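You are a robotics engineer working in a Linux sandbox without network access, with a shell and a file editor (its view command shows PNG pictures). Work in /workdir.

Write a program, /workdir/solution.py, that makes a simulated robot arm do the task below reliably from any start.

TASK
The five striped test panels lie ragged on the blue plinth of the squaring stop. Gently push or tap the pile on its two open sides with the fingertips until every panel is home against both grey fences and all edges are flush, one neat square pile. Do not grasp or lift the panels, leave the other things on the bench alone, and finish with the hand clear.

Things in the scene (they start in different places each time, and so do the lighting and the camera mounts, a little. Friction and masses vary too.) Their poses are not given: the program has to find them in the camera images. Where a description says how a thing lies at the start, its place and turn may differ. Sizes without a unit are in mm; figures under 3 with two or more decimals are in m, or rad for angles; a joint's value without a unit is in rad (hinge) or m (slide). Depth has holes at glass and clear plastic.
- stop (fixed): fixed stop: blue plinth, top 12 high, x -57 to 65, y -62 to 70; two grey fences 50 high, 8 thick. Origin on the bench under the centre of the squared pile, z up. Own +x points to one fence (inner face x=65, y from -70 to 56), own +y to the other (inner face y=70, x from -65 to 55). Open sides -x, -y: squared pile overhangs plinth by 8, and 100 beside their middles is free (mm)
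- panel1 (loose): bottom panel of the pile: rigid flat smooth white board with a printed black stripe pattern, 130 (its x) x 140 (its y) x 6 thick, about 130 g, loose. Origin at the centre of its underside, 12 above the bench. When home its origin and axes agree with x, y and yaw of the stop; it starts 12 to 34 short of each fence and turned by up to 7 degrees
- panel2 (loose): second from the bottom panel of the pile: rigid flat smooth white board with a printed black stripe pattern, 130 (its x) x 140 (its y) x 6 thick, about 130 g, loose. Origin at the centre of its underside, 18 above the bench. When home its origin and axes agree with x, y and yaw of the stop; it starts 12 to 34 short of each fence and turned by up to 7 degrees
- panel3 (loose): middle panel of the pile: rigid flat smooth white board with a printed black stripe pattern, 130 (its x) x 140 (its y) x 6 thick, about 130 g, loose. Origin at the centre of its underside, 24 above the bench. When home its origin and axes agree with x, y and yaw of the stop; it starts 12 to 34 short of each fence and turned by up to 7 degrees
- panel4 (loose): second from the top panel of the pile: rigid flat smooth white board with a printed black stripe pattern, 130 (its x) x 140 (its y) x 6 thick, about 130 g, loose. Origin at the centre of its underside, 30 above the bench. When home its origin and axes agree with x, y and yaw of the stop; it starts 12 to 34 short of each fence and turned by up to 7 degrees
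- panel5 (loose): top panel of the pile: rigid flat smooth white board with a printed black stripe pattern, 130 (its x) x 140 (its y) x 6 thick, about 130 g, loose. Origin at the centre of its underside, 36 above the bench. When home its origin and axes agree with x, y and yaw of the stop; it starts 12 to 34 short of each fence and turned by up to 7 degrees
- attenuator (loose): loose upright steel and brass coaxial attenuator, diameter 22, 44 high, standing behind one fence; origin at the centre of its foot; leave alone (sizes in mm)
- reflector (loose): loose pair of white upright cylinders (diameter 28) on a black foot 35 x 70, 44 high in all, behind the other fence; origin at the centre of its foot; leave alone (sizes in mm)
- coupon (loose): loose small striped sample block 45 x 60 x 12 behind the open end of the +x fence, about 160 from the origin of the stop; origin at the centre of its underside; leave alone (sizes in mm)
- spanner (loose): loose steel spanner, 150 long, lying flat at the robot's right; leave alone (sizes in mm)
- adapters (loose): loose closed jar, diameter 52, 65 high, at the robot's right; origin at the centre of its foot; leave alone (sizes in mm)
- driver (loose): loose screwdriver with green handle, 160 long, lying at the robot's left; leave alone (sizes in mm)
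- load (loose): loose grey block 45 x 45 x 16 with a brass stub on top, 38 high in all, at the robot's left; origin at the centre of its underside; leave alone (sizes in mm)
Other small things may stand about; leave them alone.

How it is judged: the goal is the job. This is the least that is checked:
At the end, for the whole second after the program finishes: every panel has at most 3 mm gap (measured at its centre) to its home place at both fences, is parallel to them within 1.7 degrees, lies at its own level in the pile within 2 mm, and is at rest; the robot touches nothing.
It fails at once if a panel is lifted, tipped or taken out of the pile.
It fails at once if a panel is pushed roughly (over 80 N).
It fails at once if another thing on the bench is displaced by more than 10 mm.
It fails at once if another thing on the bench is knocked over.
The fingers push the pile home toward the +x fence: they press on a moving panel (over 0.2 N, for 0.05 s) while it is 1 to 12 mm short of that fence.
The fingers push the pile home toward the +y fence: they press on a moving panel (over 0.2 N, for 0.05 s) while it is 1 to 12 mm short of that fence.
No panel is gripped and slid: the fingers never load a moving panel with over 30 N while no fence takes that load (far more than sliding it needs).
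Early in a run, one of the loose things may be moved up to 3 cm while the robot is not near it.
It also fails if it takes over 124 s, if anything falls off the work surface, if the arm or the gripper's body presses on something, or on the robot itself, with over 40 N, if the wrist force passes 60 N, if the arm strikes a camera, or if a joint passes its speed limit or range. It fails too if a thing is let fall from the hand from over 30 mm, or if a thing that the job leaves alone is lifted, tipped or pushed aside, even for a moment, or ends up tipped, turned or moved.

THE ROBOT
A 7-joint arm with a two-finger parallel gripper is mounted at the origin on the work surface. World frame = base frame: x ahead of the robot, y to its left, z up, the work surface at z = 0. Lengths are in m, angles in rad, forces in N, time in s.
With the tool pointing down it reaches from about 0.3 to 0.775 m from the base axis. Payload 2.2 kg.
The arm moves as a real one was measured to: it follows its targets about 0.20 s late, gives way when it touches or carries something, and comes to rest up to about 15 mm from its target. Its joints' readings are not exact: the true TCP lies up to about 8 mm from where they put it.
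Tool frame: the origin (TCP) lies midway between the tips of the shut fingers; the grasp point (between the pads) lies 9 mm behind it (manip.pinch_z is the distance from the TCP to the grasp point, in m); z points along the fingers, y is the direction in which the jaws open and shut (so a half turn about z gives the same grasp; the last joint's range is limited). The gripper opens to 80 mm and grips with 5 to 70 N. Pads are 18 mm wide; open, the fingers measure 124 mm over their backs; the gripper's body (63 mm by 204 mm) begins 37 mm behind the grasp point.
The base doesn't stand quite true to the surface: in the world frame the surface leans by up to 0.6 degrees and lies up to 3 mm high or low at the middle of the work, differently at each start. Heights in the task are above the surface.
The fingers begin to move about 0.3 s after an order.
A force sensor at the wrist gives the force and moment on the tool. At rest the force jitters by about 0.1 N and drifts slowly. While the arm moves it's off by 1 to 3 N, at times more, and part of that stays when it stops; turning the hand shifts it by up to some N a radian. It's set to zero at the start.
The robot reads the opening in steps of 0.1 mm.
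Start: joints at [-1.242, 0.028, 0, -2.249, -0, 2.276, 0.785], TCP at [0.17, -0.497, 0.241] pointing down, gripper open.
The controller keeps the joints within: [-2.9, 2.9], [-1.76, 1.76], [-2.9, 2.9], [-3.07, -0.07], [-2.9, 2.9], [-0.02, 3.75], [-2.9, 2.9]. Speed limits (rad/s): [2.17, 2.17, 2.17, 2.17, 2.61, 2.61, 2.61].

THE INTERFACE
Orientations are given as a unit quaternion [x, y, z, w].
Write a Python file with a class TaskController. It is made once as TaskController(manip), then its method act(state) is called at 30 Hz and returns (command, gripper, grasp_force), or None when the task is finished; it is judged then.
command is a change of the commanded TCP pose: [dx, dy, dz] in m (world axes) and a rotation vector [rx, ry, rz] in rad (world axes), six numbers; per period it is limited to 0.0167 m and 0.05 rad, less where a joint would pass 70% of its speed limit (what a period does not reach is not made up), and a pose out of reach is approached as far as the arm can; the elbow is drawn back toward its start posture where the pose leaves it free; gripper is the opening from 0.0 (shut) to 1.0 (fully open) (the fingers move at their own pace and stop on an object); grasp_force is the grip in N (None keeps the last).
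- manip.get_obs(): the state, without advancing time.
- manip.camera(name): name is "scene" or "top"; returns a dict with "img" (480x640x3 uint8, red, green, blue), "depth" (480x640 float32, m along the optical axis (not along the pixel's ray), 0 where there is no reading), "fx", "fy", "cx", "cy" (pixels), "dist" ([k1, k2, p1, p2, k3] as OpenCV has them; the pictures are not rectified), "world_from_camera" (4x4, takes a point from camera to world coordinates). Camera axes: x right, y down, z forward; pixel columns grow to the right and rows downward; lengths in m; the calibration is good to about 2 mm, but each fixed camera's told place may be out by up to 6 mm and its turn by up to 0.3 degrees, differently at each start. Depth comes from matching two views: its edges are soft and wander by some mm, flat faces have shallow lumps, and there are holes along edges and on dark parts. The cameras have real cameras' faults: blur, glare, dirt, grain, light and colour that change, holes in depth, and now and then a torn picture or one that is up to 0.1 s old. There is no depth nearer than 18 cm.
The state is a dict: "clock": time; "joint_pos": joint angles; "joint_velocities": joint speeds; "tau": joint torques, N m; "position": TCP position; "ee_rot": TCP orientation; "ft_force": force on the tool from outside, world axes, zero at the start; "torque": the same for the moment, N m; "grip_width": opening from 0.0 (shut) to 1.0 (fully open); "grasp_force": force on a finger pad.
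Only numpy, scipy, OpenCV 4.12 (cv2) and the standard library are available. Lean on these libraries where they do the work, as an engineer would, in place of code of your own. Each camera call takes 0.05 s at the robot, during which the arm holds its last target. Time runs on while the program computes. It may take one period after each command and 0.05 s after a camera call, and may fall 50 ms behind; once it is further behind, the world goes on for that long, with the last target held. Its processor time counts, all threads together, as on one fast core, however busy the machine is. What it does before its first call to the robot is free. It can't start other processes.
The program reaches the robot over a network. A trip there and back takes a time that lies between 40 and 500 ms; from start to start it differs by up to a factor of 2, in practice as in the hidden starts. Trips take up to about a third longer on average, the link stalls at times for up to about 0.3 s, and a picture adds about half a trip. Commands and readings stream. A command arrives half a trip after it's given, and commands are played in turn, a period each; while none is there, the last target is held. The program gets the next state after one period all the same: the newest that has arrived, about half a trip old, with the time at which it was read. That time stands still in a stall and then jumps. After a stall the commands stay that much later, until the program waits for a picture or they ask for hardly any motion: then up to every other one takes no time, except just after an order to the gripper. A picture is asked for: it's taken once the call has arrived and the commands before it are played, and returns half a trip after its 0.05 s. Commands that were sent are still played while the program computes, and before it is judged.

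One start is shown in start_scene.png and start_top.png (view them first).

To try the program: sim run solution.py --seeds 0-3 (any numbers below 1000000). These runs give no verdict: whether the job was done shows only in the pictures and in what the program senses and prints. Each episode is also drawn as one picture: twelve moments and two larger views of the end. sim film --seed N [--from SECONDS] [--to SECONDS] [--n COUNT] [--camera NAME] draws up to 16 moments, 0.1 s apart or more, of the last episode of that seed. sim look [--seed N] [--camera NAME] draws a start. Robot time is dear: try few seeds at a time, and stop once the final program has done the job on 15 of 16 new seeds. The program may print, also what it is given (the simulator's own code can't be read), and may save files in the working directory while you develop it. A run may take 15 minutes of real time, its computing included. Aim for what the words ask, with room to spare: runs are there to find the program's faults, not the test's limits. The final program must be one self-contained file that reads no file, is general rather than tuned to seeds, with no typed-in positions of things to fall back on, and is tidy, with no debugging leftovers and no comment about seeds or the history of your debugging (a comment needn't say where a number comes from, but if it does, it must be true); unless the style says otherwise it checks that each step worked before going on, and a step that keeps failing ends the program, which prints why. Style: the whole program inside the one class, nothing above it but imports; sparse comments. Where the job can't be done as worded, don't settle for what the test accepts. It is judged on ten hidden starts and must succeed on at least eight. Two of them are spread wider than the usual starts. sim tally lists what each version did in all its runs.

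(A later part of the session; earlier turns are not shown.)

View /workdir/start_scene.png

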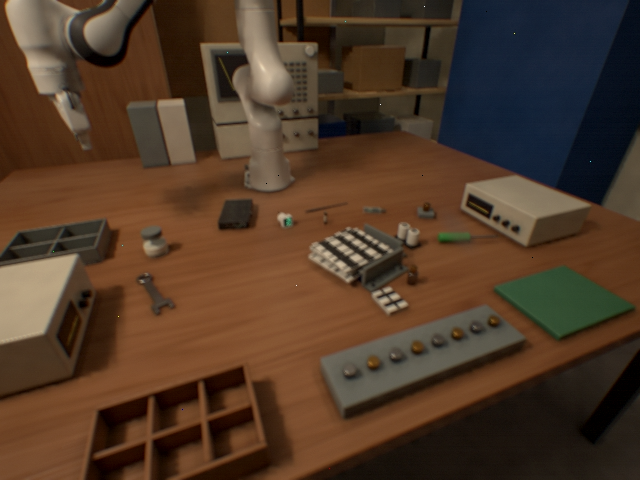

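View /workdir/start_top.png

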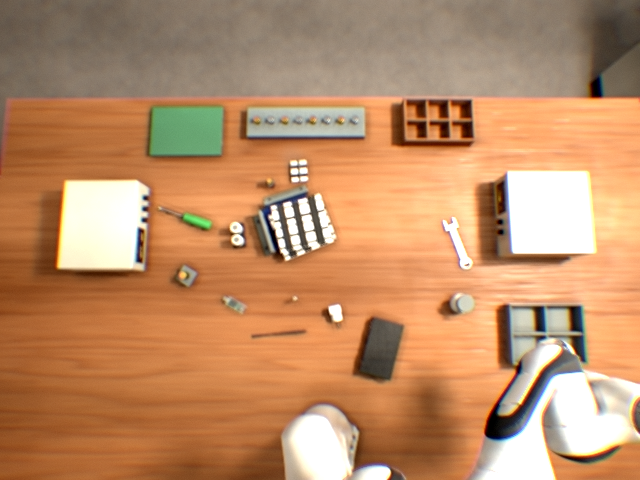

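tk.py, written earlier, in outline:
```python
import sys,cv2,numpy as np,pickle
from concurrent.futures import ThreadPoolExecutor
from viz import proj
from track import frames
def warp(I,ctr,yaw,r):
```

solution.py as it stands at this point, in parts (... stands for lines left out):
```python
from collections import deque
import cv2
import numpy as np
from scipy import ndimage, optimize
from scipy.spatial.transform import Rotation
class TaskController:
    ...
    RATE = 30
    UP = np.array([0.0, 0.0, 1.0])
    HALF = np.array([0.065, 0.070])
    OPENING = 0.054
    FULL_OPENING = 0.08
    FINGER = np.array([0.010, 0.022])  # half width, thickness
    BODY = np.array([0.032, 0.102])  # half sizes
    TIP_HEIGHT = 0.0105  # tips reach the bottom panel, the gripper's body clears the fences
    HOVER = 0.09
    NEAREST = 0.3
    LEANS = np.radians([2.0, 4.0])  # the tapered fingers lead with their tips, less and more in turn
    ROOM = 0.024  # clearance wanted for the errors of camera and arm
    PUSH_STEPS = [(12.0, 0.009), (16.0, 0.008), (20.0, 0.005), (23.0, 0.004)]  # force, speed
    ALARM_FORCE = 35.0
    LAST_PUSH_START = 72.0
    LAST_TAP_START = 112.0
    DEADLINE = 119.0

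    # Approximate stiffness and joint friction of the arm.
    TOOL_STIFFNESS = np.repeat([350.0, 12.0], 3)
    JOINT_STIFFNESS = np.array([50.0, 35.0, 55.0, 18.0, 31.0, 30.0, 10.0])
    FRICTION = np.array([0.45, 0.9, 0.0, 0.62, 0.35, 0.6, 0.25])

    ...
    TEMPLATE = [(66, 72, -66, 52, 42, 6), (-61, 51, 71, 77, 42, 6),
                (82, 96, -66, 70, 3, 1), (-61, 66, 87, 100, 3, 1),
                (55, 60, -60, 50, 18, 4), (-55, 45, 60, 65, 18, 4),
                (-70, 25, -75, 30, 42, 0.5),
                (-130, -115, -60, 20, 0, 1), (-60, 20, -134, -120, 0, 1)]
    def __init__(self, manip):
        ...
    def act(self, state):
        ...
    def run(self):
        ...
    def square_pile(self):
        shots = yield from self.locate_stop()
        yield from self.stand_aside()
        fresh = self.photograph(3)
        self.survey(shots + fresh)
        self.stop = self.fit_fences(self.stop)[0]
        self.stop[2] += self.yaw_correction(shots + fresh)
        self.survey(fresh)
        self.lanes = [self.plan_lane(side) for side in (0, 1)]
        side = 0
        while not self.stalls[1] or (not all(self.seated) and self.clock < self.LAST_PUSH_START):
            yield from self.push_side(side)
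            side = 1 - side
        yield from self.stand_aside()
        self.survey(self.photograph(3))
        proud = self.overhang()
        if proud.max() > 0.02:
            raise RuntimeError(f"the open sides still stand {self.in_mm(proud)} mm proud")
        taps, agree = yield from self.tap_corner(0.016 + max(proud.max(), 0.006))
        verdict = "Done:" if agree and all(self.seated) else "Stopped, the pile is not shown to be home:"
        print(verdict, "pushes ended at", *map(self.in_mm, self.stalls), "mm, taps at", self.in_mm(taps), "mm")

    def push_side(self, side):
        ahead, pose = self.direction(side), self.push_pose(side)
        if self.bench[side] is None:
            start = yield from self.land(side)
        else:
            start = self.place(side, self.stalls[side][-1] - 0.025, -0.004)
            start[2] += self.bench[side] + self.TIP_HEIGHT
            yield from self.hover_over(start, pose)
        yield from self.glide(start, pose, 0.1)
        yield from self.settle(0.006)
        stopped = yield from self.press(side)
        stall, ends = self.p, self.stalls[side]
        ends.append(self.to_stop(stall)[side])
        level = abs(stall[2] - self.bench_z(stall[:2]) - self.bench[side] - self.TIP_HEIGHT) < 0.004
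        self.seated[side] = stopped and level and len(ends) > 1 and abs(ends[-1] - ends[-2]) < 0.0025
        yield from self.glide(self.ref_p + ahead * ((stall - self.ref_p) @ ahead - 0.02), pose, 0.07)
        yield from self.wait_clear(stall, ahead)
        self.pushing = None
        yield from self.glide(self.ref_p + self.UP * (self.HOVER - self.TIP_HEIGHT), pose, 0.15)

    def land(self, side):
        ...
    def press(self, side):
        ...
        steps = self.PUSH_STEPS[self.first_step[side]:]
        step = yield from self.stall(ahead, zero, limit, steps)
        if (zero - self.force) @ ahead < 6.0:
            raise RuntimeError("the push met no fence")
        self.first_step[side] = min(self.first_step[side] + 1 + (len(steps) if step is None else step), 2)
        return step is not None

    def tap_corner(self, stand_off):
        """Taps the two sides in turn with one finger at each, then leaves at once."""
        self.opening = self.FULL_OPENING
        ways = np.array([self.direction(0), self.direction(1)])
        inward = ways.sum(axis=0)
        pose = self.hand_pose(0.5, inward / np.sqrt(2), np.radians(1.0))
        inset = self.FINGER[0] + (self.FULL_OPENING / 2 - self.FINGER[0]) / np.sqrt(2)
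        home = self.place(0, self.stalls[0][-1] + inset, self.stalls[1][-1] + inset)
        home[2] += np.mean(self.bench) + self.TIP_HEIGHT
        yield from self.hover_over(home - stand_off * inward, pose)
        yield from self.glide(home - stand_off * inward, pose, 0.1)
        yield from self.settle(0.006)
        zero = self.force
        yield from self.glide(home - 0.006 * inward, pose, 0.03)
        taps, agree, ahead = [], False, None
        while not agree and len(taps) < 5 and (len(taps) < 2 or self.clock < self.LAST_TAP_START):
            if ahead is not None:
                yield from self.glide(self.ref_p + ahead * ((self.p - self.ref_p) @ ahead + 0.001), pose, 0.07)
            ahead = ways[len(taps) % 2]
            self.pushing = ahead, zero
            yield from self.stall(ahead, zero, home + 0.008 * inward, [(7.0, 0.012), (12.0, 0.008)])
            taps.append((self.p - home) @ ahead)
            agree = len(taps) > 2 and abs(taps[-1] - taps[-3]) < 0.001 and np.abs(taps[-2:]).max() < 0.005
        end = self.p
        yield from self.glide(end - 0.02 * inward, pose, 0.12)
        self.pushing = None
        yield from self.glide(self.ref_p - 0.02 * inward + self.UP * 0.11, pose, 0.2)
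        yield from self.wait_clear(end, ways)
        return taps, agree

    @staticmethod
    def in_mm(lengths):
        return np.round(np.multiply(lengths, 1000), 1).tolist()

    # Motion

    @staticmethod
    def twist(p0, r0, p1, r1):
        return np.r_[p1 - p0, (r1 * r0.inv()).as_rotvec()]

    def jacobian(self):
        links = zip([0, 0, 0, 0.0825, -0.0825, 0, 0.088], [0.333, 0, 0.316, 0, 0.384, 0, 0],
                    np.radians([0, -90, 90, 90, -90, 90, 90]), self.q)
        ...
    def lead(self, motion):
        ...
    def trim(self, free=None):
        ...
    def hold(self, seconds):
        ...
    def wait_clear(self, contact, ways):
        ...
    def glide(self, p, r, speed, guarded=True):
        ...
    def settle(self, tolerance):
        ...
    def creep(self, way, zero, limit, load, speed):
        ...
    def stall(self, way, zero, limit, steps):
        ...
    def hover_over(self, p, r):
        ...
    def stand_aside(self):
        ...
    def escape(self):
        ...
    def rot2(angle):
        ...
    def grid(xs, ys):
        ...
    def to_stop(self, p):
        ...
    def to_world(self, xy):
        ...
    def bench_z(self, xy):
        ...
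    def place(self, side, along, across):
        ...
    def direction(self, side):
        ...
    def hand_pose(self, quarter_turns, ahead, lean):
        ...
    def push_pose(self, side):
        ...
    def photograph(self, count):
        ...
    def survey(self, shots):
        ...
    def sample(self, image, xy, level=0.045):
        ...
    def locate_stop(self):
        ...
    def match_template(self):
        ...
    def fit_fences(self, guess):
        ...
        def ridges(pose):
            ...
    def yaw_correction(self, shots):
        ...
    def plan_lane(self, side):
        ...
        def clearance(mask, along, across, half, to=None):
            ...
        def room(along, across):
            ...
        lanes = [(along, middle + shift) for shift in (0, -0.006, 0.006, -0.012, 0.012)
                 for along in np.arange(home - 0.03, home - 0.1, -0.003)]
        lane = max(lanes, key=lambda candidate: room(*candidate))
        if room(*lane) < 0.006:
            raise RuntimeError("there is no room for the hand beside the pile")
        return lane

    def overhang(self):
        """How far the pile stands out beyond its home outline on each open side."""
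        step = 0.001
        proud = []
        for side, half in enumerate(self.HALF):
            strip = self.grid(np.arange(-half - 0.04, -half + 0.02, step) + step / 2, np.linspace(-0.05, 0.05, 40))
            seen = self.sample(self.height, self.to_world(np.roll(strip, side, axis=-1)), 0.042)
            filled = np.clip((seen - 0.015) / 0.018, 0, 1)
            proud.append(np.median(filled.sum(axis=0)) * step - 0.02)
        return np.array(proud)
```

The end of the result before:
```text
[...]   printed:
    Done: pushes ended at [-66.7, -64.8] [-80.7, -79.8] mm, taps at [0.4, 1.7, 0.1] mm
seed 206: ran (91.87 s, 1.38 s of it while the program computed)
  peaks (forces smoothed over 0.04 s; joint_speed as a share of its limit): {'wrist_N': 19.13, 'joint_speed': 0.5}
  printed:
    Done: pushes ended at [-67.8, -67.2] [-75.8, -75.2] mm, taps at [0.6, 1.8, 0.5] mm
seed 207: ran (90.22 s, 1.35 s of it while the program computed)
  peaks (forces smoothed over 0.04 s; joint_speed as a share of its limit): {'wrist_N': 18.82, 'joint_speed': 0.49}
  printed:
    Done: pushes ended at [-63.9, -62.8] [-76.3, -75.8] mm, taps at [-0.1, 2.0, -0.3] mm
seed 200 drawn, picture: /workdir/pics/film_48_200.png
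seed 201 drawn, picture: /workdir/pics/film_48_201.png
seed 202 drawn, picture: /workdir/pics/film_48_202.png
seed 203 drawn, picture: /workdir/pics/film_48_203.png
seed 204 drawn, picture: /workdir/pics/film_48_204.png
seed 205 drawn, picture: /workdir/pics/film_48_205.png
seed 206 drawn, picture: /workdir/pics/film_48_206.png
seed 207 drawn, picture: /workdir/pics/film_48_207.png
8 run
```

```bash
cd /workdir; cat > chk.py <<'E'
import re,sys
from tk import *
import subprocess,os
def top(seed,t0,t1):
    f=subprocess.run(f'sim film --seed {seed} --from {t0} --to {t1} --n 4 --camera top',shell=True,capture_output=True,text=True).stdout.split()[-1]
    I=cv2.imread(f); os.remove(f); return I[:450,:600],I[450:,600:]
tiles=[];diffs=[]
for seed,T in re.findall(r'seed (\d+): ran \(([\d.]+)',open(sys.argv[1]).read()):
    T=np.floor(float(T)*10-.5)/10; o,ctr,yaw=track(int(seed),T-11,T,1.)
    ok=o[o[:,3]>.9]
    print(seed,'yaw',round(np.degrees(yaw)),'n',len(ok),'x',' '.join('%4.1f'%v for v in o[:,1]),'| y',' '.join('%4.1f'%v for v in o[:,2]),'| end gap %.1f %.1f'%(ok[:,1].max(),ok[:,2].max()))
    F=frames(int(seed),0,round(T/3-.01,2)); A,B=F[0][1],F[-1][1]
    u,v=(proj(cam,[*ctr,.03])[0]*600/640).astype(int)
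    tiles.append(cv2.resize(B[v-60:v+50,u-65:u+55],None,fx=3.6,fy=3.6,interpolation=cv2.INTER_CUBIC))
    diffs.append(cv2.resize(np.clip(cv2.absdiff(cv2.GaussianBlur(A,(0,0),1),cv2.GaussianBlur(B,(0,0),1))[150:350,60:492]*3.,0,255).astype(np.uint8),(432,200)))
rows=[np.hstack(x[i:i+4]) for i in (0,4) for x in (tiles,diffs)]
cv2.imwrite(sys.argv[2],np.vstack(rows))
E
python3 chk.py b1.txt v0.png
```

View /workdir/v0.png

```text
200 yaw -50 n 12 x  0.0  0.0  0.0  0.0  0.0  0.0  0.0  0.0  0.0  0.0  0.0  0.0 | y  0.2  0.0  0.0  0.0  0.2  0.2  0.2  0.2  0.0  0.0  0.0  0.0 | end gap 0.0 0.2
201 yaw -17 n 12 x -1.0  0.8  0.8  0.8  0.6  0.4  0.4  0.4  0.6  0.4  0.4  0.0 | y  0.0  0.0  0.0  0.0  0.0  0.2  0.2  0.2  0.2  0.2  0.0  0.0 | end gap 0.8 0.2
202 yaw -7 n 12 x -1.4  0.8  0.8  0.8  0.8  0.8  0.8  0.8  0.8  0.6  0.4  0.0 | y -0.4  0.2  0.2  0.2  0.2  0.2  0.4  0.2  0.2  0.2  0.0  0.0 | end gap 0.8 0.4
203 yaw -46 n 12 x  0.0  0.8  0.8  0.8  0.6  0.6  0.6  0.6  0.6  0.6  0.4  0.0 | y  0.0  0.2  0.2  0.2  0.2  0.2  0.2  0.2  0.2  0.2  0.0  0.0 | end gap 0.8 0.2
204 yaw -43 n 12 x -0.8  0.4  0.4  0.4  0.2  0.2  0.2  0.2  0.2  0.4  0.0  0.0 | y -0.6 -0.8 -0.6 -0.6 -0.6  0.6  0.6  0.4  0.6  0.6  0.2  0.0 | end gap 0.4 0.6
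205 yaw -46 n 12 x  0.6  0.6  0.6  0.6  0.6  0.4  0.4  0.6  0.6  0.6  0.2  0.0 | y  0.0  0.0  0.0  0.0  0.6  0.6  0.6  0.6  0.4  0.4  0.2  0.0 | end gap 0.6 0.6
206 yaw -39 n 12 x -0.6  0.0  0.0  0.0 -0.4 -0.4 -0.4 -0.2  0.0  0.0  0.0  0.0 | y -0.8 -0.8 -0.8 -0.8  0.2  0.2  0.2  0.2  0.0  0.0  0.0  0.0 | end gap 0.0 0.2
207 yaw -18 n 12 x -1.0  0.2  0.4  0.4  0.4  0.2  0.2  0.2  0.2  0.4  0.2  0.0 | y -0.8 -0.8 -0.6 -0.6  0.2  0.6  0.6  0.4  0.4  0.4  0.2  0.0 | end gap 0.4 0.6
```

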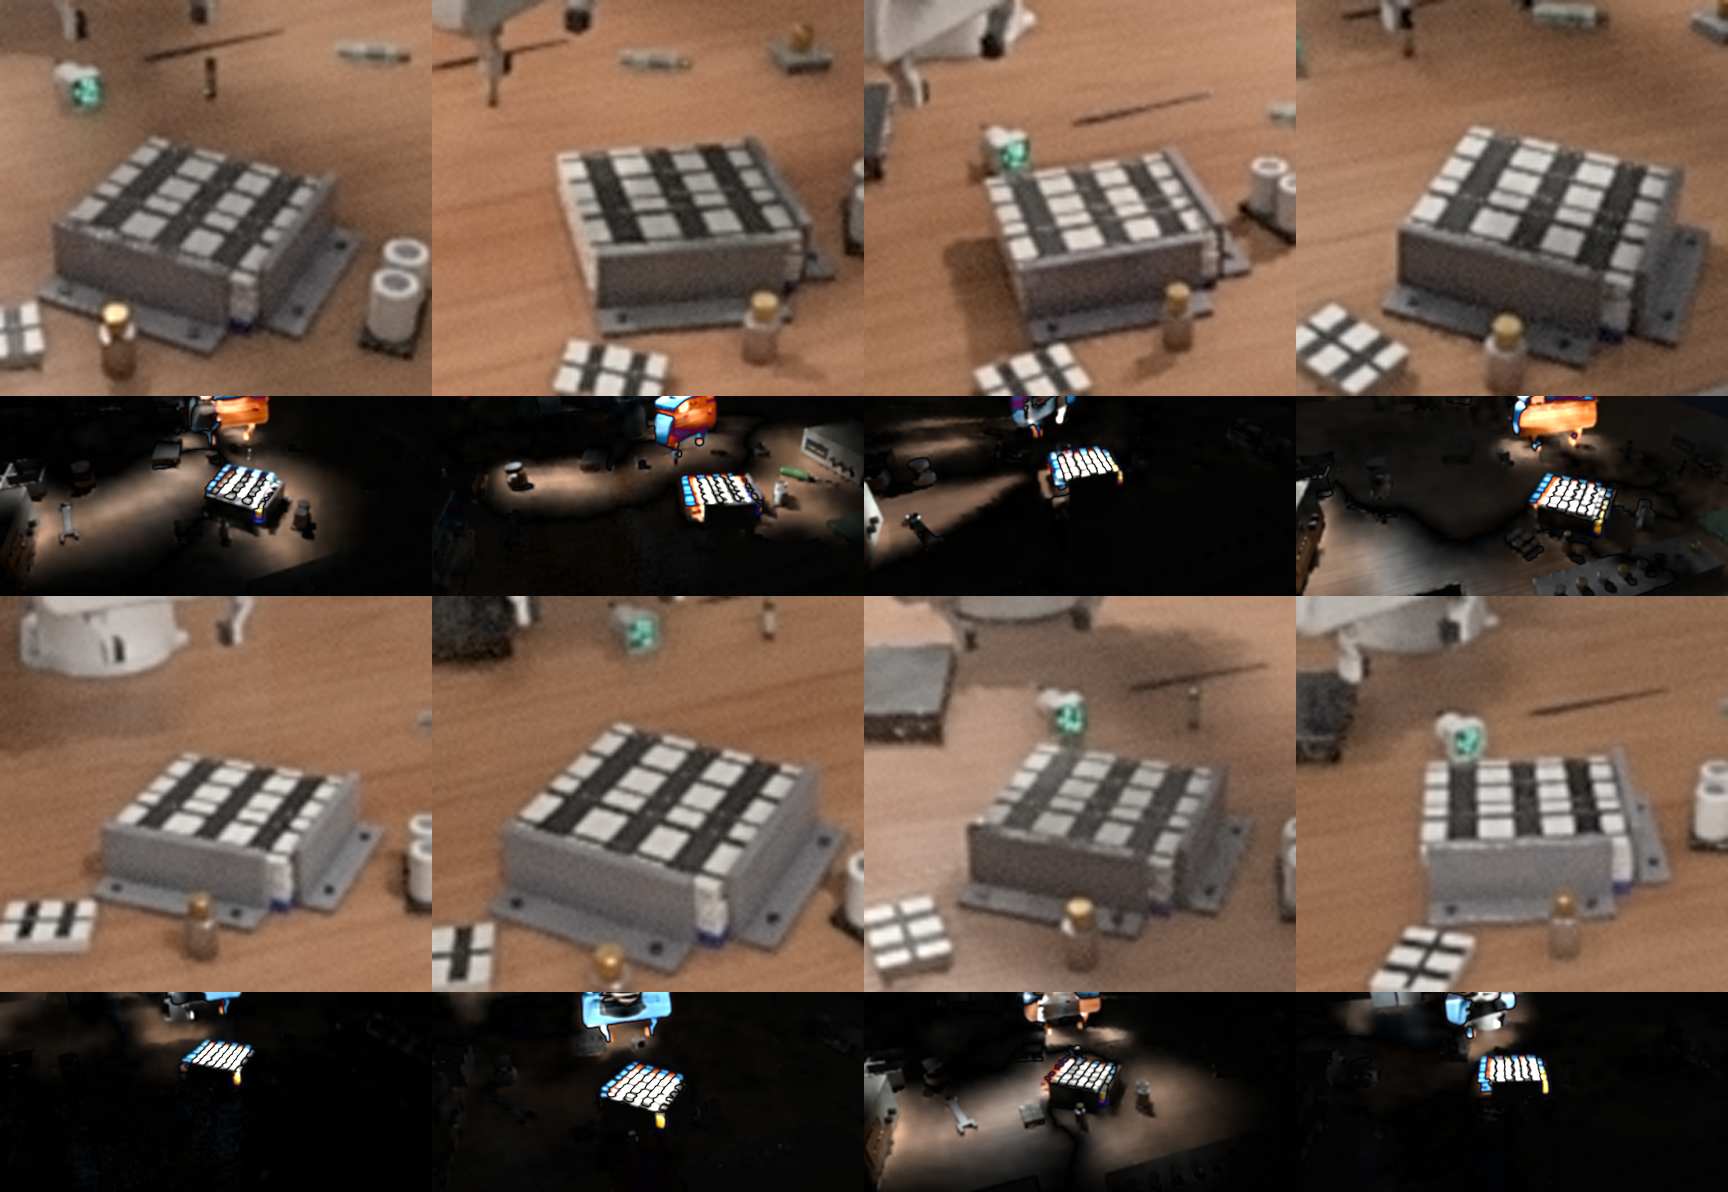

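```bash
cd /workdir; md5sum solution.py; sim run solution.py --seeds 208-215 | tee b2.txt | grep -v drawn; python3 chk.py b2.txt v0.png; cat > long.py <<'E'
import re
from tk import *
for seed,T in re.findall(r'seed (\d+): ran \(([\d.]+)',open('b1.txt').read()+open('b2.txt').read()):
    T=np.floor(float(T)*10-.5)/10; o,ctr,yaw=track(int(seed),T-46.5,T,1.5); ok=o[(o[:,3]>.9)&(o[:,0]>40)]
    print(seed,len(ok),'end gap to deepest x %.1f y %.1f'%(ok[:,1].max(),ok[:,2].max()),'| furthest out before the taps x %.1f y %.1f'%(np.ptp(ok[:,1]),np.ptp(ok[:,2])),flush=True)
E
python3 long.py
```

View /workdir/v0.png

```text
9e45f38c9bcd212e6b8601f19343bdf2  solution.py
seed 208: ran (90.82 s, 1.43 s of it while the program computed)
  peaks (forces smoothed over 0.04 s; joint_speed as a share of its limit): {'wrist_N': 19.5, 'joint_speed': 0.45}
  printed:
    Done: pushes ended at [-65.4, -63.9] [-77.2, -76.4] mm, taps at [0.4, 2.3, 0.1] mm
seed 209: ran (93.12 s, 1.44 s of it while the program computed)
  peaks (forces smoothed over 0.04 s; joint_speed as a share of its limit): {'wrist_N': 23.5, 'joint_speed': 0.46}
  printed:
    Done: pushes ended at [-80.7, -79.3] [-70.5, -69.3] mm, taps at [0.9, 1.7, 0.6] mm
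seed 210: ran (89.87 s, 1.5 s of it while the program computed)
  peaks (forces smoothed over 0.04 s; joint_speed as a share of its limit): {'wrist_N': 22.71, 'joint_speed': 0.44}
  printed:
    Done: pushes ended at [-70.0, -68.7] [-69.8, -69.0] mm, taps at [0.3, 1.9, -0.1] mm
seed 211: ran (89.72 s, 1.45 s of it while the program computed)
  peaks (forces smoothed over 0.04 s; joint_speed as a share of its limit): {'wrist_N': 18.82, 'joint_speed': 0.68}
  printed:
    Done: pushes ended at [-63.3, -62.1] [-75.4, -74.6] mm, taps at [0.7, 2.4, 0.3] mm
seed 212: ran (88.45 s, 1.24 s of it while the program computed)
  peaks (forces smoothed over 0.04 s; joint_speed as a share of its limit): {'wrist_N': 18.2, 'joint_speed': 0.41}
  printed:
    Done: pushes ended at [-67.7, -66.1] [-79.6, -79.0] mm, taps at [0.2, 2.0, -0.1] mm
seed 213: ran (92.0 s, 1.39 s of it while the program computed)
  peaks (forces smoothed over 0.04 s; joint_speed as a share of its limit): {'wrist_N': 21.26, 'joint_speed': 0.5}
  printed:
    Done: pushes ended at [-63.1, -61.8] [-78.0, -77.2] mm, taps at [0.4, 1.5, 0.2] mm
seed 214: ran (99.79 s, 1.23 s of it while the program computed)
  peaks (forces smoothed over 0.04 s; joint_speed as a share of its limit): {'wrist_N': 23.71, 'joint_speed': 0.45}
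  printed:
    Done: pushes ended at [-65.2, -64.5] [-79.7, -79.2] mm, taps at [-0.4, 2.0, -0.5] mm
seed 215: ran (89.3 s, 1.43 s of it while the program computed)
  peaks (forces smoothed over 0.04 s; joint_speed as a share of its limit): {'wrist_N': 19.59, 'joint_speed': 0.42}
  printed:
    Done: pushes ended at [-69.4, -68.1] [-82.8, -82.1] mm, taps at [-0.5, 2.1, -0.7] mm
8 run
208 yaw -20 n 12 x -0.2 -0.2 -0.4 -0.4 -0.4 -0.4 -0.4 -0.2 -0.2 -0.2  0.0  0.0 | y  0.0  0.0  0.0 -0.2  0.0  0.0  0.0  0.0  0.0  0.0  0.0  0.0 | end gap 0.0 0.0
209 yaw -67 n 12 x  0.4  0.6  0.6  0.4  0.4  0.4  0.4  0.6  0.6  0.2  0.0  0.0 | y  0.8  0.8  0.8  0.6  1.2  1.2  1.2  1.0  1.0  0.4  0.0  0.0 | end gap 0.6 1.2
210 yaw -12 n 12 x  0.0  0.0  0.0  0.0  0.0  0.0  0.0  0.0  0.0  0.0  0.0  0.0 | y  0.0  0.0  0.0  0.0  0.0  0.0  0.2  0.2  0.2  0.0  0.0  0.0 | end gap 0.0 0.2
211 yaw -14 n 12 x -0.4  0.0  0.2  0.0  0.0  0.0 -0.2  0.0  0.0  0.0  0.2  0.0 | y -0.6 -0.6 -0.6 -0.6 -0.6  0.2  0.2  0.2  0.2  0.0  0.0  0.0 | end gap 0.2 0.2
212 yaw 0 n 12 x  0.0  0.0  0.0  0.0  0.0  0.0  0.0  0.0  0.0  0.0  0.0  0.0 | y -0.2 -0.2 -0.2 -0.2  0.0  0.2  0.2  0.2  0.2  0.0  0.0  0.0 | end gap 0.0 0.2
213 yaw -34 n 12 x  0.0  0.0  0.0  0.0  0.0  0.0  0.0  0.2  0.2  0.2  0.0  0.0 | y -0.2 -0.2 -0.2 -0.2  0.0  0.0  0.0  0.0  0.0  0.0  0.0  0.0 | end gap 0.2 0.0
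214 yaw 12 n 12 x  0.2  0.2  0.2  0.0  0.2  0.2  0.2  0.2  0.2  0.0  0.0  0.0 | y  0.2  0.2  0.2  0.2  0.2  0.2  0.2  0.2  0.2  0.0  0.0  0.0 | end gap 0.2 0.2
215 yaw 5 n 12 x  0.0  0.0  0.0  0.0  0.0  0.0  0.0  0.0  0.0  0.0  0.0  0.0 | y  0.0  0.0  0.0  0.0  0.2  0.2  0.2  0.2  0.2  0.0  0.0  0.0 | end gap 0.0 0.2
200 32 end gap to deepest x 0.0 y 0.2 | furthest out before the taps x 0.2 y 0.6
201 32 end gap to deepest x 4.2 y 0.8 | furthest out before the taps x 4.8 y 0.8
202 32 end gap to deepest x 4.2 y 0.8 | furthest out before the taps x 5.6 y 1.4
203 32 end gap to deepest x 3.8 y 1.0 | furthest out before the taps x 3.8 y 3.4
204 30 end gap to deepest x 1.0 y 2.0 | furthest out before the taps x 1.8 y 3.4
205 32 end gap to deepest x 2.6 y 3.6 | furthest out before the taps x 2.6 y 5.2
206 32 end gap to deepest x 0.2 y 1.0 | furthest out before the taps x 1.2 y 1.8
207 32 end gap to deepest x 1.0 y 2.0 | furthest out before the taps x 2.0 y 3.2
208 32 end gap to deepest x 0.0 y 0.0 | furthest out before the taps x 2.6 y 0.8
209 32 end gap to deepest x 2.4 y 2.4 | furthest out before the taps x 2.8 y 2.4
210 32 end gap to deepest x 0.2 y 0.2 | furthest out before the taps x 0.2 y 0.4
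211 32 end gap to deepest x 0.8 y 0.4 | furthest out before the taps x 2.0 y 1.6
212 32 end gap to deepest x 0.0 y 0.2 | furthest out before the taps x 2.6 y 1.2
213 32 end gap to deepest x 1.8 y 0.8 | furthest out before the taps x 2.2 y 1.4
214 27 end gap to deepest x 0.2 y 0.2 | furthest out before the taps x 0.4 y 0.2
215 27 end gap to deepest x 0.0 y 0.2 | furthest out before the taps x 1.2 y 1.2
```

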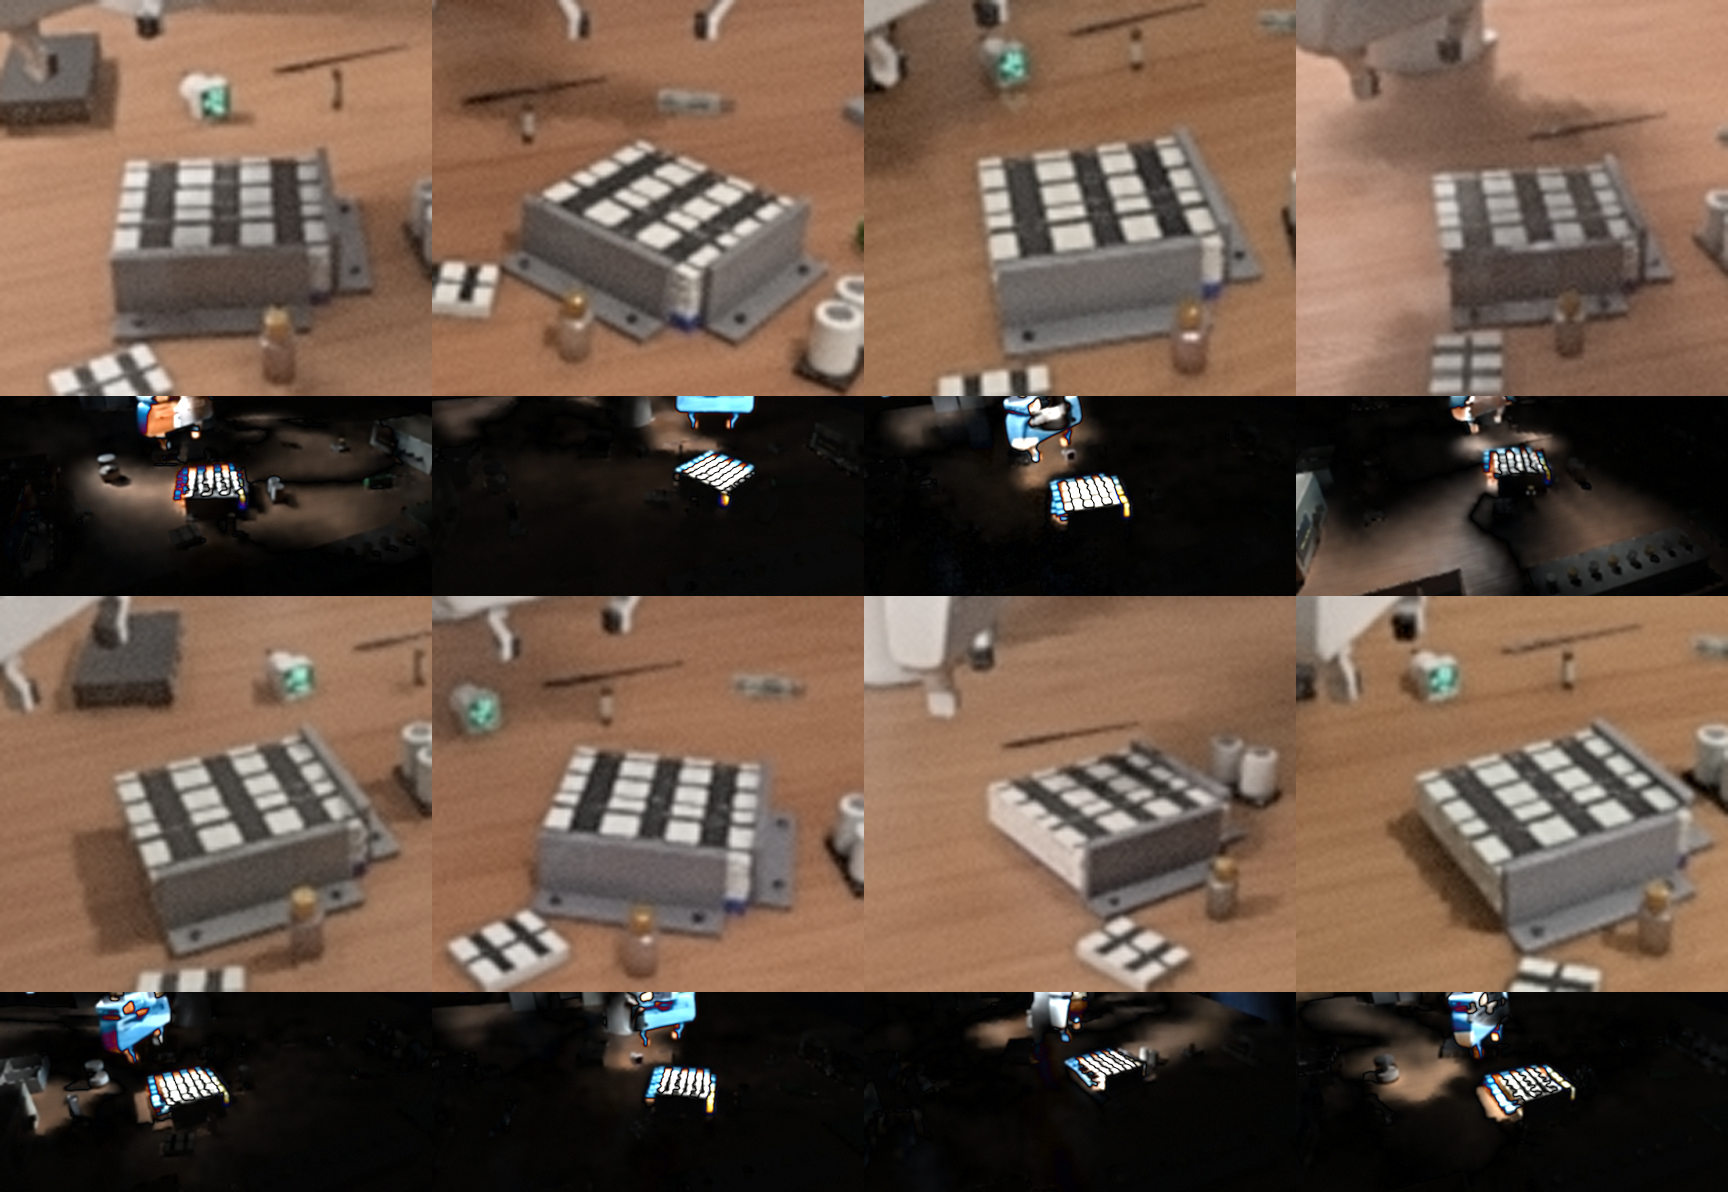

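```bash
cd /workdir; python3 tk.py 1.5 201:43:87.2 202:43:88.3 205:46:91.5 14:44:90.5:.56:-.005:6 105:42:88.1:.51:.04:-22; python3 - <<'E'
from tk import *
F=[frames(s,t,.1)[0][1] for s,t in [(214,92),(214,77),(202,85),(215,86)]]
cv2.imwrite('v0.png',np.hstack([cv2.resize(I[170:290,200:330],None,fx=3.6,fy=3.6,interpolation=cv2.INTER_CUBIC) for I in F]))
E
```

View /workdir/v0.png

```text
seed 201 [0.66 0.08] -17
  t  40.7  42.2  43.7  45.2  46.7  48.2  49.7  51.2  52.7  54.2  55.7  57.2  58.7  60.2  61.7  63.2  64.7  66.2  67.7  69.2  70.7  72.2  73.7  75.2  76.7  78.2  79.7  81.2  82.7  84.2  85.7  87.2
  x   4.2   4.2   4.2   4.2   4.2   4.2   4.2   4.2   4.0   3.8   3.4   2.8   2.4   2.2   2.4   2.6   2.4   2.0   1.4   1.0   0.6   0.2  -0.2  -0.6   0.8   0.8   0.6   0.4   0.4   0.6   0.4   0.0
  y   0.4   0.4   0.4   0.4   0.4   0.4   0.4   0.4   0.4   0.4   0.4   0.4   0.4   0.8   0.8   0.8   0.4   0.2   0.4   0.2   0.2   0.2   0.0   0.0   0.0   0.0   0.0   0.2   0.2   0.2   0.0   0.0
seed 202 [ 0.48 -0.01] -7
  t  41.8  43.3  44.8  46.3  47.8  49.3  50.8  52.3  53.8  55.3  56.8  58.3  59.8  61.3  62.8  64.3  65.8  67.3  68.8  70.3  71.8  73.3  74.8  76.3  77.8  79.3  80.8  82.3  83.8  85.3  86.8  88.3
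  x   4.2   4.0   4.2   4.2   3.6   3.6   3.6   4.0   3.4   3.0   2.4   2.0   1.2   1.4   1.4   1.6   1.2   0.8   0.4  -0.2  -0.6  -1.2  -1.4  -1.4   0.6   0.8   0.8   0.8   0.8   0.8   0.4   0.0
  y   0.8   0.8   0.8   0.8   0.8   0.8   0.8   0.6   0.4   0.4   0.4   0.2   0.4   0.6   0.6   0.6   0.4   0.4   0.2   0.0  -0.2  -0.4  -0.4  -0.6   0.2   0.2   0.2   0.2   0.2   0.2   0.2   0.0
seed 205 [ 0.6  -0.08] -46
  t  45.0  46.5  48.0  49.5  51.0  52.5  54.0  55.5  57.0  58.5  60.0  61.5  63.0  64.5  66.0  67.5  69.0  70.5  72.0  73.5  75.0  76.5  78.0  79.5  81.0  82.5  84.0  85.5  87.0  88.5  90.0  91.5
  x   1.4   1.4   1.4   1.4   2.4   2.6   2.6   2.6   2.4   2.2   2.2   2.0   2.6   2.6   2.6   2.6   2.2   2.0   1.8   1.4   1.2   0.8   0.6   0.2   0.6   0.6   0.6   0.4   0.6   0.6   0.4   0.0
  y   3.0   2.4   2.0   1.6   1.0   1.0   0.8   0.4   0.0  -0.4  -1.0  -1.6   3.2   3.6   3.6   3.4   3.0   2.8   2.4   2.0   1.6   1.0   0.8   0.4   0.0   0.0   0.4   0.6   0.6   0.4   0.4   0.0
seed 14 [ 0.56 -0.  ] 6
  t  44.0  45.5  47.0  48.5  50.0  51.5  53.0  54.5  56.0  57.5  59.0  60.5  62.0  63.5  65.0  66.5  68.0  69.5  71.0  72.5  74.0  75.5  77.0  78.5  80.0  81.5  83.0  84.5  86.0  87.5  89.0  90.5
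  x  -1.0  -1.4  -2.0  -2.6   2.8   2.8   2.8   2.6   2.2   1.6   1.2   0.8   0.4   0.8   0.6   0.6   0.2  -0.4  -0.8  -1.4  -2.0  -2.6  -3.2  -3.8   1.2   1.2   1.0   0.8   1.0   1.0   0.4   0.0
  y   1.4   1.2   1.4   1.2   0.6   0.6   0.6   0.4   0.4   0.4   0.4   0.2   0.2   0.4   0.6   0.4   0.4   0.2   0.2   0.0   0.0  -0.2  -0.2  -0.4   0.4   0.4   0.4   0.4   0.4   0.4   0.2   0.0
seed 105 [0.51 0.04] -22
  t  41.6  43.1  44.6  46.1  47.6  49.1  50.6  52.1  53.6  55.1  56.6  58.1  59.6  61.1  62.6  64.1  65.6  67.1  68.6  70.1  71.6  73.1  74.6  76.1  77.6  79.1  80.6  82.1  83.6  85.1  86.6  88.1
  x  -0.6  -0.6  -0.6  -0.8  -0.2   0.4   0.4   0.2   0.2   0.2   0.2   0.0   0.2   0.4   0.4   0.4   0.4   0.2   0.2   0.0   0.0  -0.2  -0.2  -0.4   0.2   0.2   0.2   0.2   0.2   0.4   0.2   0.0
  y   1.2   1.0   0.6   0.4   0.2   0.0   0.0  -0.2  -0.6  -1.0  -1.2  -1.4   0.2   0.8   1.2   1.2   1.0   0.6   0.4   0.0  -0.4  -0.8  -1.2  -1.2  -1.2  -1.2  -1.2   0.4   0.4   0.4   0.4   0.0
```

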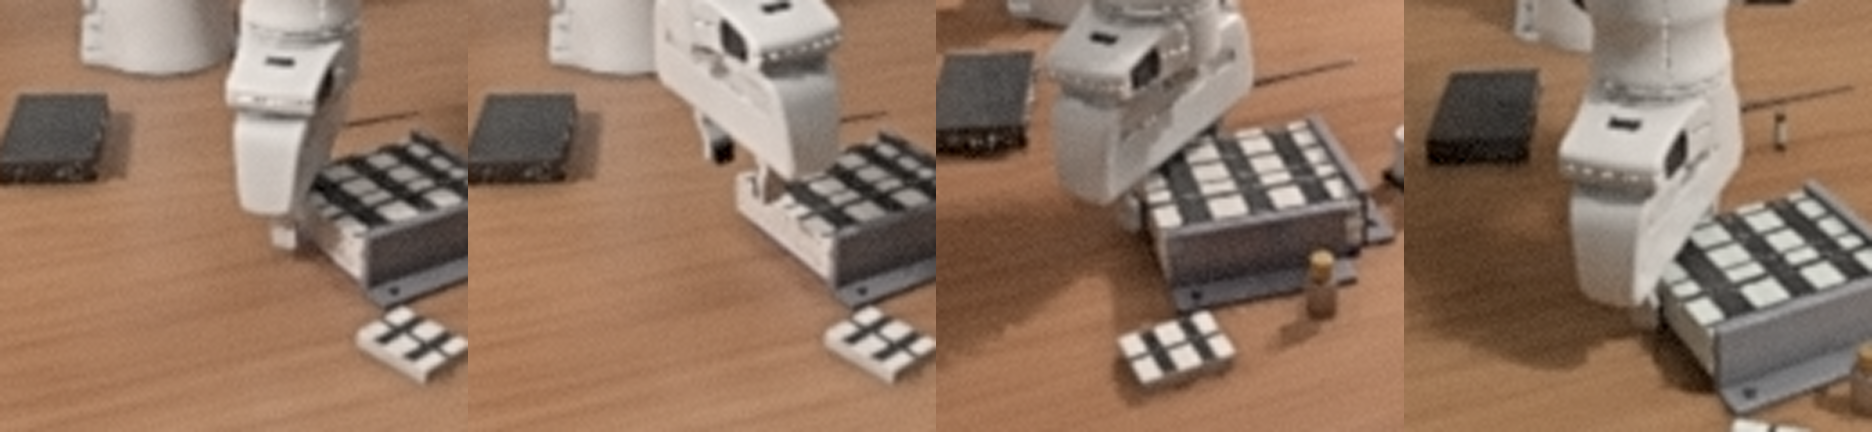

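```bash
cd /workdir; python3 - <<'E'
s=open('solution.py').read()
def rep(a,b):
    global s
    assert s.count(a)==1,a; s=s.replace(a,b)
rep("    LAST_PUSH_START = 72.0\n    LAST_TAP_START = 112.0\n","    LAST_PUSH_START = 73.0\n")
rep("    HOVER = 0.09\n","    TAP_HEIGHTS = (0.009, 0.026)  # the pads span three panels: first the lower, then the upper ones\n    HOVER = 0.09\n")
a=s.index("        yield from self.stand_aside()\n        self.survey(self.photograph(3))\n        proud"); b=s.index("    def push_side")
s=s[:a]+'''        taps, agree = yield from self.tap_corner()
        verdict = "Done:" if agree and all(self.seated) else "Stopped, the pile is not shown to be home:"
        print(verdict, "pushes ended at", *map(self.in_mm, self.stalls), "mm, taps at", self.in_mm(taps), "mm")

'''+s[b:]
rep('''        level = abs(''','''        if ends[-1] < -self.HALF[side] - self.FINGER[0] - 0.028:
            raise RuntimeError("the push was blocked far short of home")
        level = abs(''')
a=s.index("    def tap_corner"); b=s.index("    @staticmethod\n    def in_mm")
s=s[:a]+'''    def tap_corner(self):
        """Taps the two sides with one finger at each, then leaves at once. Returns the stalls and if they agree."""
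        self.opening = self.FULL_OPENING
        ways = np.array([self.direction(0), self.direction(1)])
        inward = ways.sum(axis=0)
        pose = self.hand_pose(0.5, inward / np.sqrt(2), 0.0)
        inset = self.FINGER[0] + (self.FULL_OPENING / 2 - self.FINGER[0]) / np.sqrt(2)
        corner = self.place(0, self.stalls[0][-1] + inset, self.stalls[1][-1] + inset) + self.UP * np.mean(self.bench)
        taps, sound = np.zeros((2, 2)), True
        yield from self.hover_over(corner - 0.022 * inward, pose)
        for row, height in enumerate(self.TAP_HEIGHTS):
            home = corner + self.UP * height
            yield from self.glide(home - 0.022 * inward, pose, 0.1)
            yield from self.settle(0.006)
            zero = self.force
            yield from self.glide(home - 0.006 * inward, pose, 0.03)
            for side in (1, 0):
                ahead = ways[side]
                self.pushing = ahead, zero
                step = yield from self.stall(ahead, zero, home + 0.008 * inward, [(7.0, 0.012), (12.0, 0.008)])
                contact = self.p
                taps[row, side] = (contact - home) @ ahead
                sound = sound and step is not None and abs(contact[2] - home[2]) < 0.005
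                if side:
                    yield from self.glide(self.ref_p + ahead * ((contact - self.ref_p) @ ahead + 0.001), pose, 0.07)
            yield from self.glide(home - 0.022 * inward, pose, 0.12)
            self.pushing = None
        yield from self.glide(self.ref_p - 0.02 * inward + self.UP * 0.1, pose, 0.2)
        yield from self.wait_clear(contact, ways)
        return taps, sound and abs(taps).max() < 0.005 and np.ptp(taps, axis=0).max() < 0.002

'''+s[b:]
s=s[:s.index("\n    def overhang")]
open('solution.py','w').write(s)
E
awk 'length>120' solution.py; md5sum solution.py; sim run solution.py --seeds 201,202,205,14 | tee b0.txt | grep -v drawn
cat > long.py <<'E'
import re,sys
from tk import *
for seed,T in re.findall(r'seed (\d+): ran \(([\d.]+)',open(sys.argv[1]).read()):
    T=np.floor(float(T)*10-.5)/10; o,ctr,yaw=track(int(seed),T-46.5,T,1.5); ok=o[(o[:,3]>.9)&(o[:,0]>40)]
    print(seed,len(ok),'END GAP to deepest x %.1f y %.1f'%(ok[:,1].max(),ok[:,2].max()))
    for k in (1,2): print('   ',' '.join('%4.1f'%v for v in ok[:,k].max()-ok[:,k]),flush=True)
E
python3 long.py b0.txt
```

```text
8901085a7fa4f5f8645620507c08836b  solution.py
seed 201: ran (89.08 s, 2.02 s of it while the program computed)
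  peaks (forces smoothed over 0.04 s; joint_speed as a share of its limit): {'wrist_N': 22.19, 'joint_speed': 0.45}
  printed:
    Done: pushes ended at [-72.4, -71.8] [-79.7, -78.8] mm, taps at [[0.2, 2.0], [0.0, 1.9]] mm
seed 202: ran (90.89 s, 1.87 s of it while the program computed)
  peaks (forces smoothed over 0.04 s; joint_speed as a share of its limit): {'wrist_N': 20.01, 'joint_speed': 0.47}
  printed:
    Done: pushes ended at [-71.1, -69.7] [-78.3, -77.9] mm, taps at [[-0.8, 2.2], [-0.6, 1.6]] mm
seed 205: ran (93.12 s, 1.51 s of it while the program computed)
  peaks (forces smoothed over 0.04 s; joint_speed as a share of its limit): {'wrist_N': 23.69, 'joint_speed': 0.46}
  printed:
    Done: pushes ended at [-66.9, -65.1] [-80.9, -80.0] mm, taps at [[0.2, 2.2], [0.0, 2.0]] mm
seed 14: ran (91.15 s, 1.57 s of it while the program computed)
  peaks (forces smoothed over 0.04 s; joint_speed as a share of its limit): {'wrist_N': 20.08, 'joint_speed': 0.42}
  printed:
    Done: pushes ended at [-67.7, -66.3] [-87.6, -87.2] mm, taps at [[-0.7, 2.0], [-0.5, 1.2]] mm
4 run
201 32 END GAP to deepest x 0.6 y 0.4
     0.0  0.2  0.2  0.2  0.2  0.2  0.2  0.2  0.0  0.0  0.0  0.0  0.2  0.0  0.0  0.0  0.2  0.4  0.4  0.4  0.4  0.4  0.4  0.4  0.4  0.4  0.4  0.4  0.2  0.2  0.4  0.6
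     0.8  1.2  1.4  1.8  2.0  2.0  2.0  2.4  2.8  3.2  3.6  4.0  0.4  0.2  0.0  0.0  0.6  1.0  1.4  1.6  1.4  1.4  1.4  1.2  1.4  1.8  0.2  0.2  0.2  0.2  0.4  0.4
202 32 END GAP to deepest x 0.2 y 0.4
     0.2  0.2  0.4  0.6  0.6  0.6  0.4  0.8  1.2  1.8  2.2  2.8  2.8  2.8  2.8  3.0  3.8  4.2  4.6  5.2  5.4  5.6  2.8  2.8  3.0  3.6  3.8  3.8  0.0  0.0  0.2  0.2
     0.2  0.2  0.2  0.2  0.2  0.2  0.4  0.6  0.6  0.8  0.8  0.8  0.4  0.4  0.4  0.6  0.6  0.8  1.0  1.0  1.0  0.8  0.8  0.8  0.8  1.0  0.0  0.0  0.2  0.2  0.4  0.4
205 32 END GAP to deepest x 0.8 y 0.4
     1.2  1.2  1.2  0.0  0.0  0.0  0.2  0.4  0.4  0.6  0.8  0.0  0.0  0.0  0.0  0.2  0.4  0.6  0.8  1.0  1.2  1.2  1.2  1.0  1.4  1.6  1.0  1.0  0.4  0.0  0.4  0.8
     1.0  1.6  2.0  2.4  2.4  2.6  3.0  3.6  4.0  4.6  5.0  0.2  0.0  0.0  0.2  0.4  0.8  1.2  1.6  1.8  1.8  1.8  2.2  2.0  2.4  2.8  0.0  0.0  0.2  0.0  0.4  0.4
14 27 END GAP to deepest x 0.6 y 0.4
     4.4  5.0  5.4  6.0  0.0  0.0  0.0  0.4  1.0  1.4  1.8  3.2  3.6  4.2  4.8  5.2  5.2  3.6  3.4  3.8  4.4  3.2  3.2  0.0  0.0  0.2  0.6
     0.2  0.2  0.2  0.4  0.6  0.6  0.6  0.8  0.8  0.6  0.4  0.8  1.0  1.2  1.4  1.2  1.0  1.2  1.0  1.4  1.6  0.6  0.6  0.0  0.0  0.2  0.4
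```

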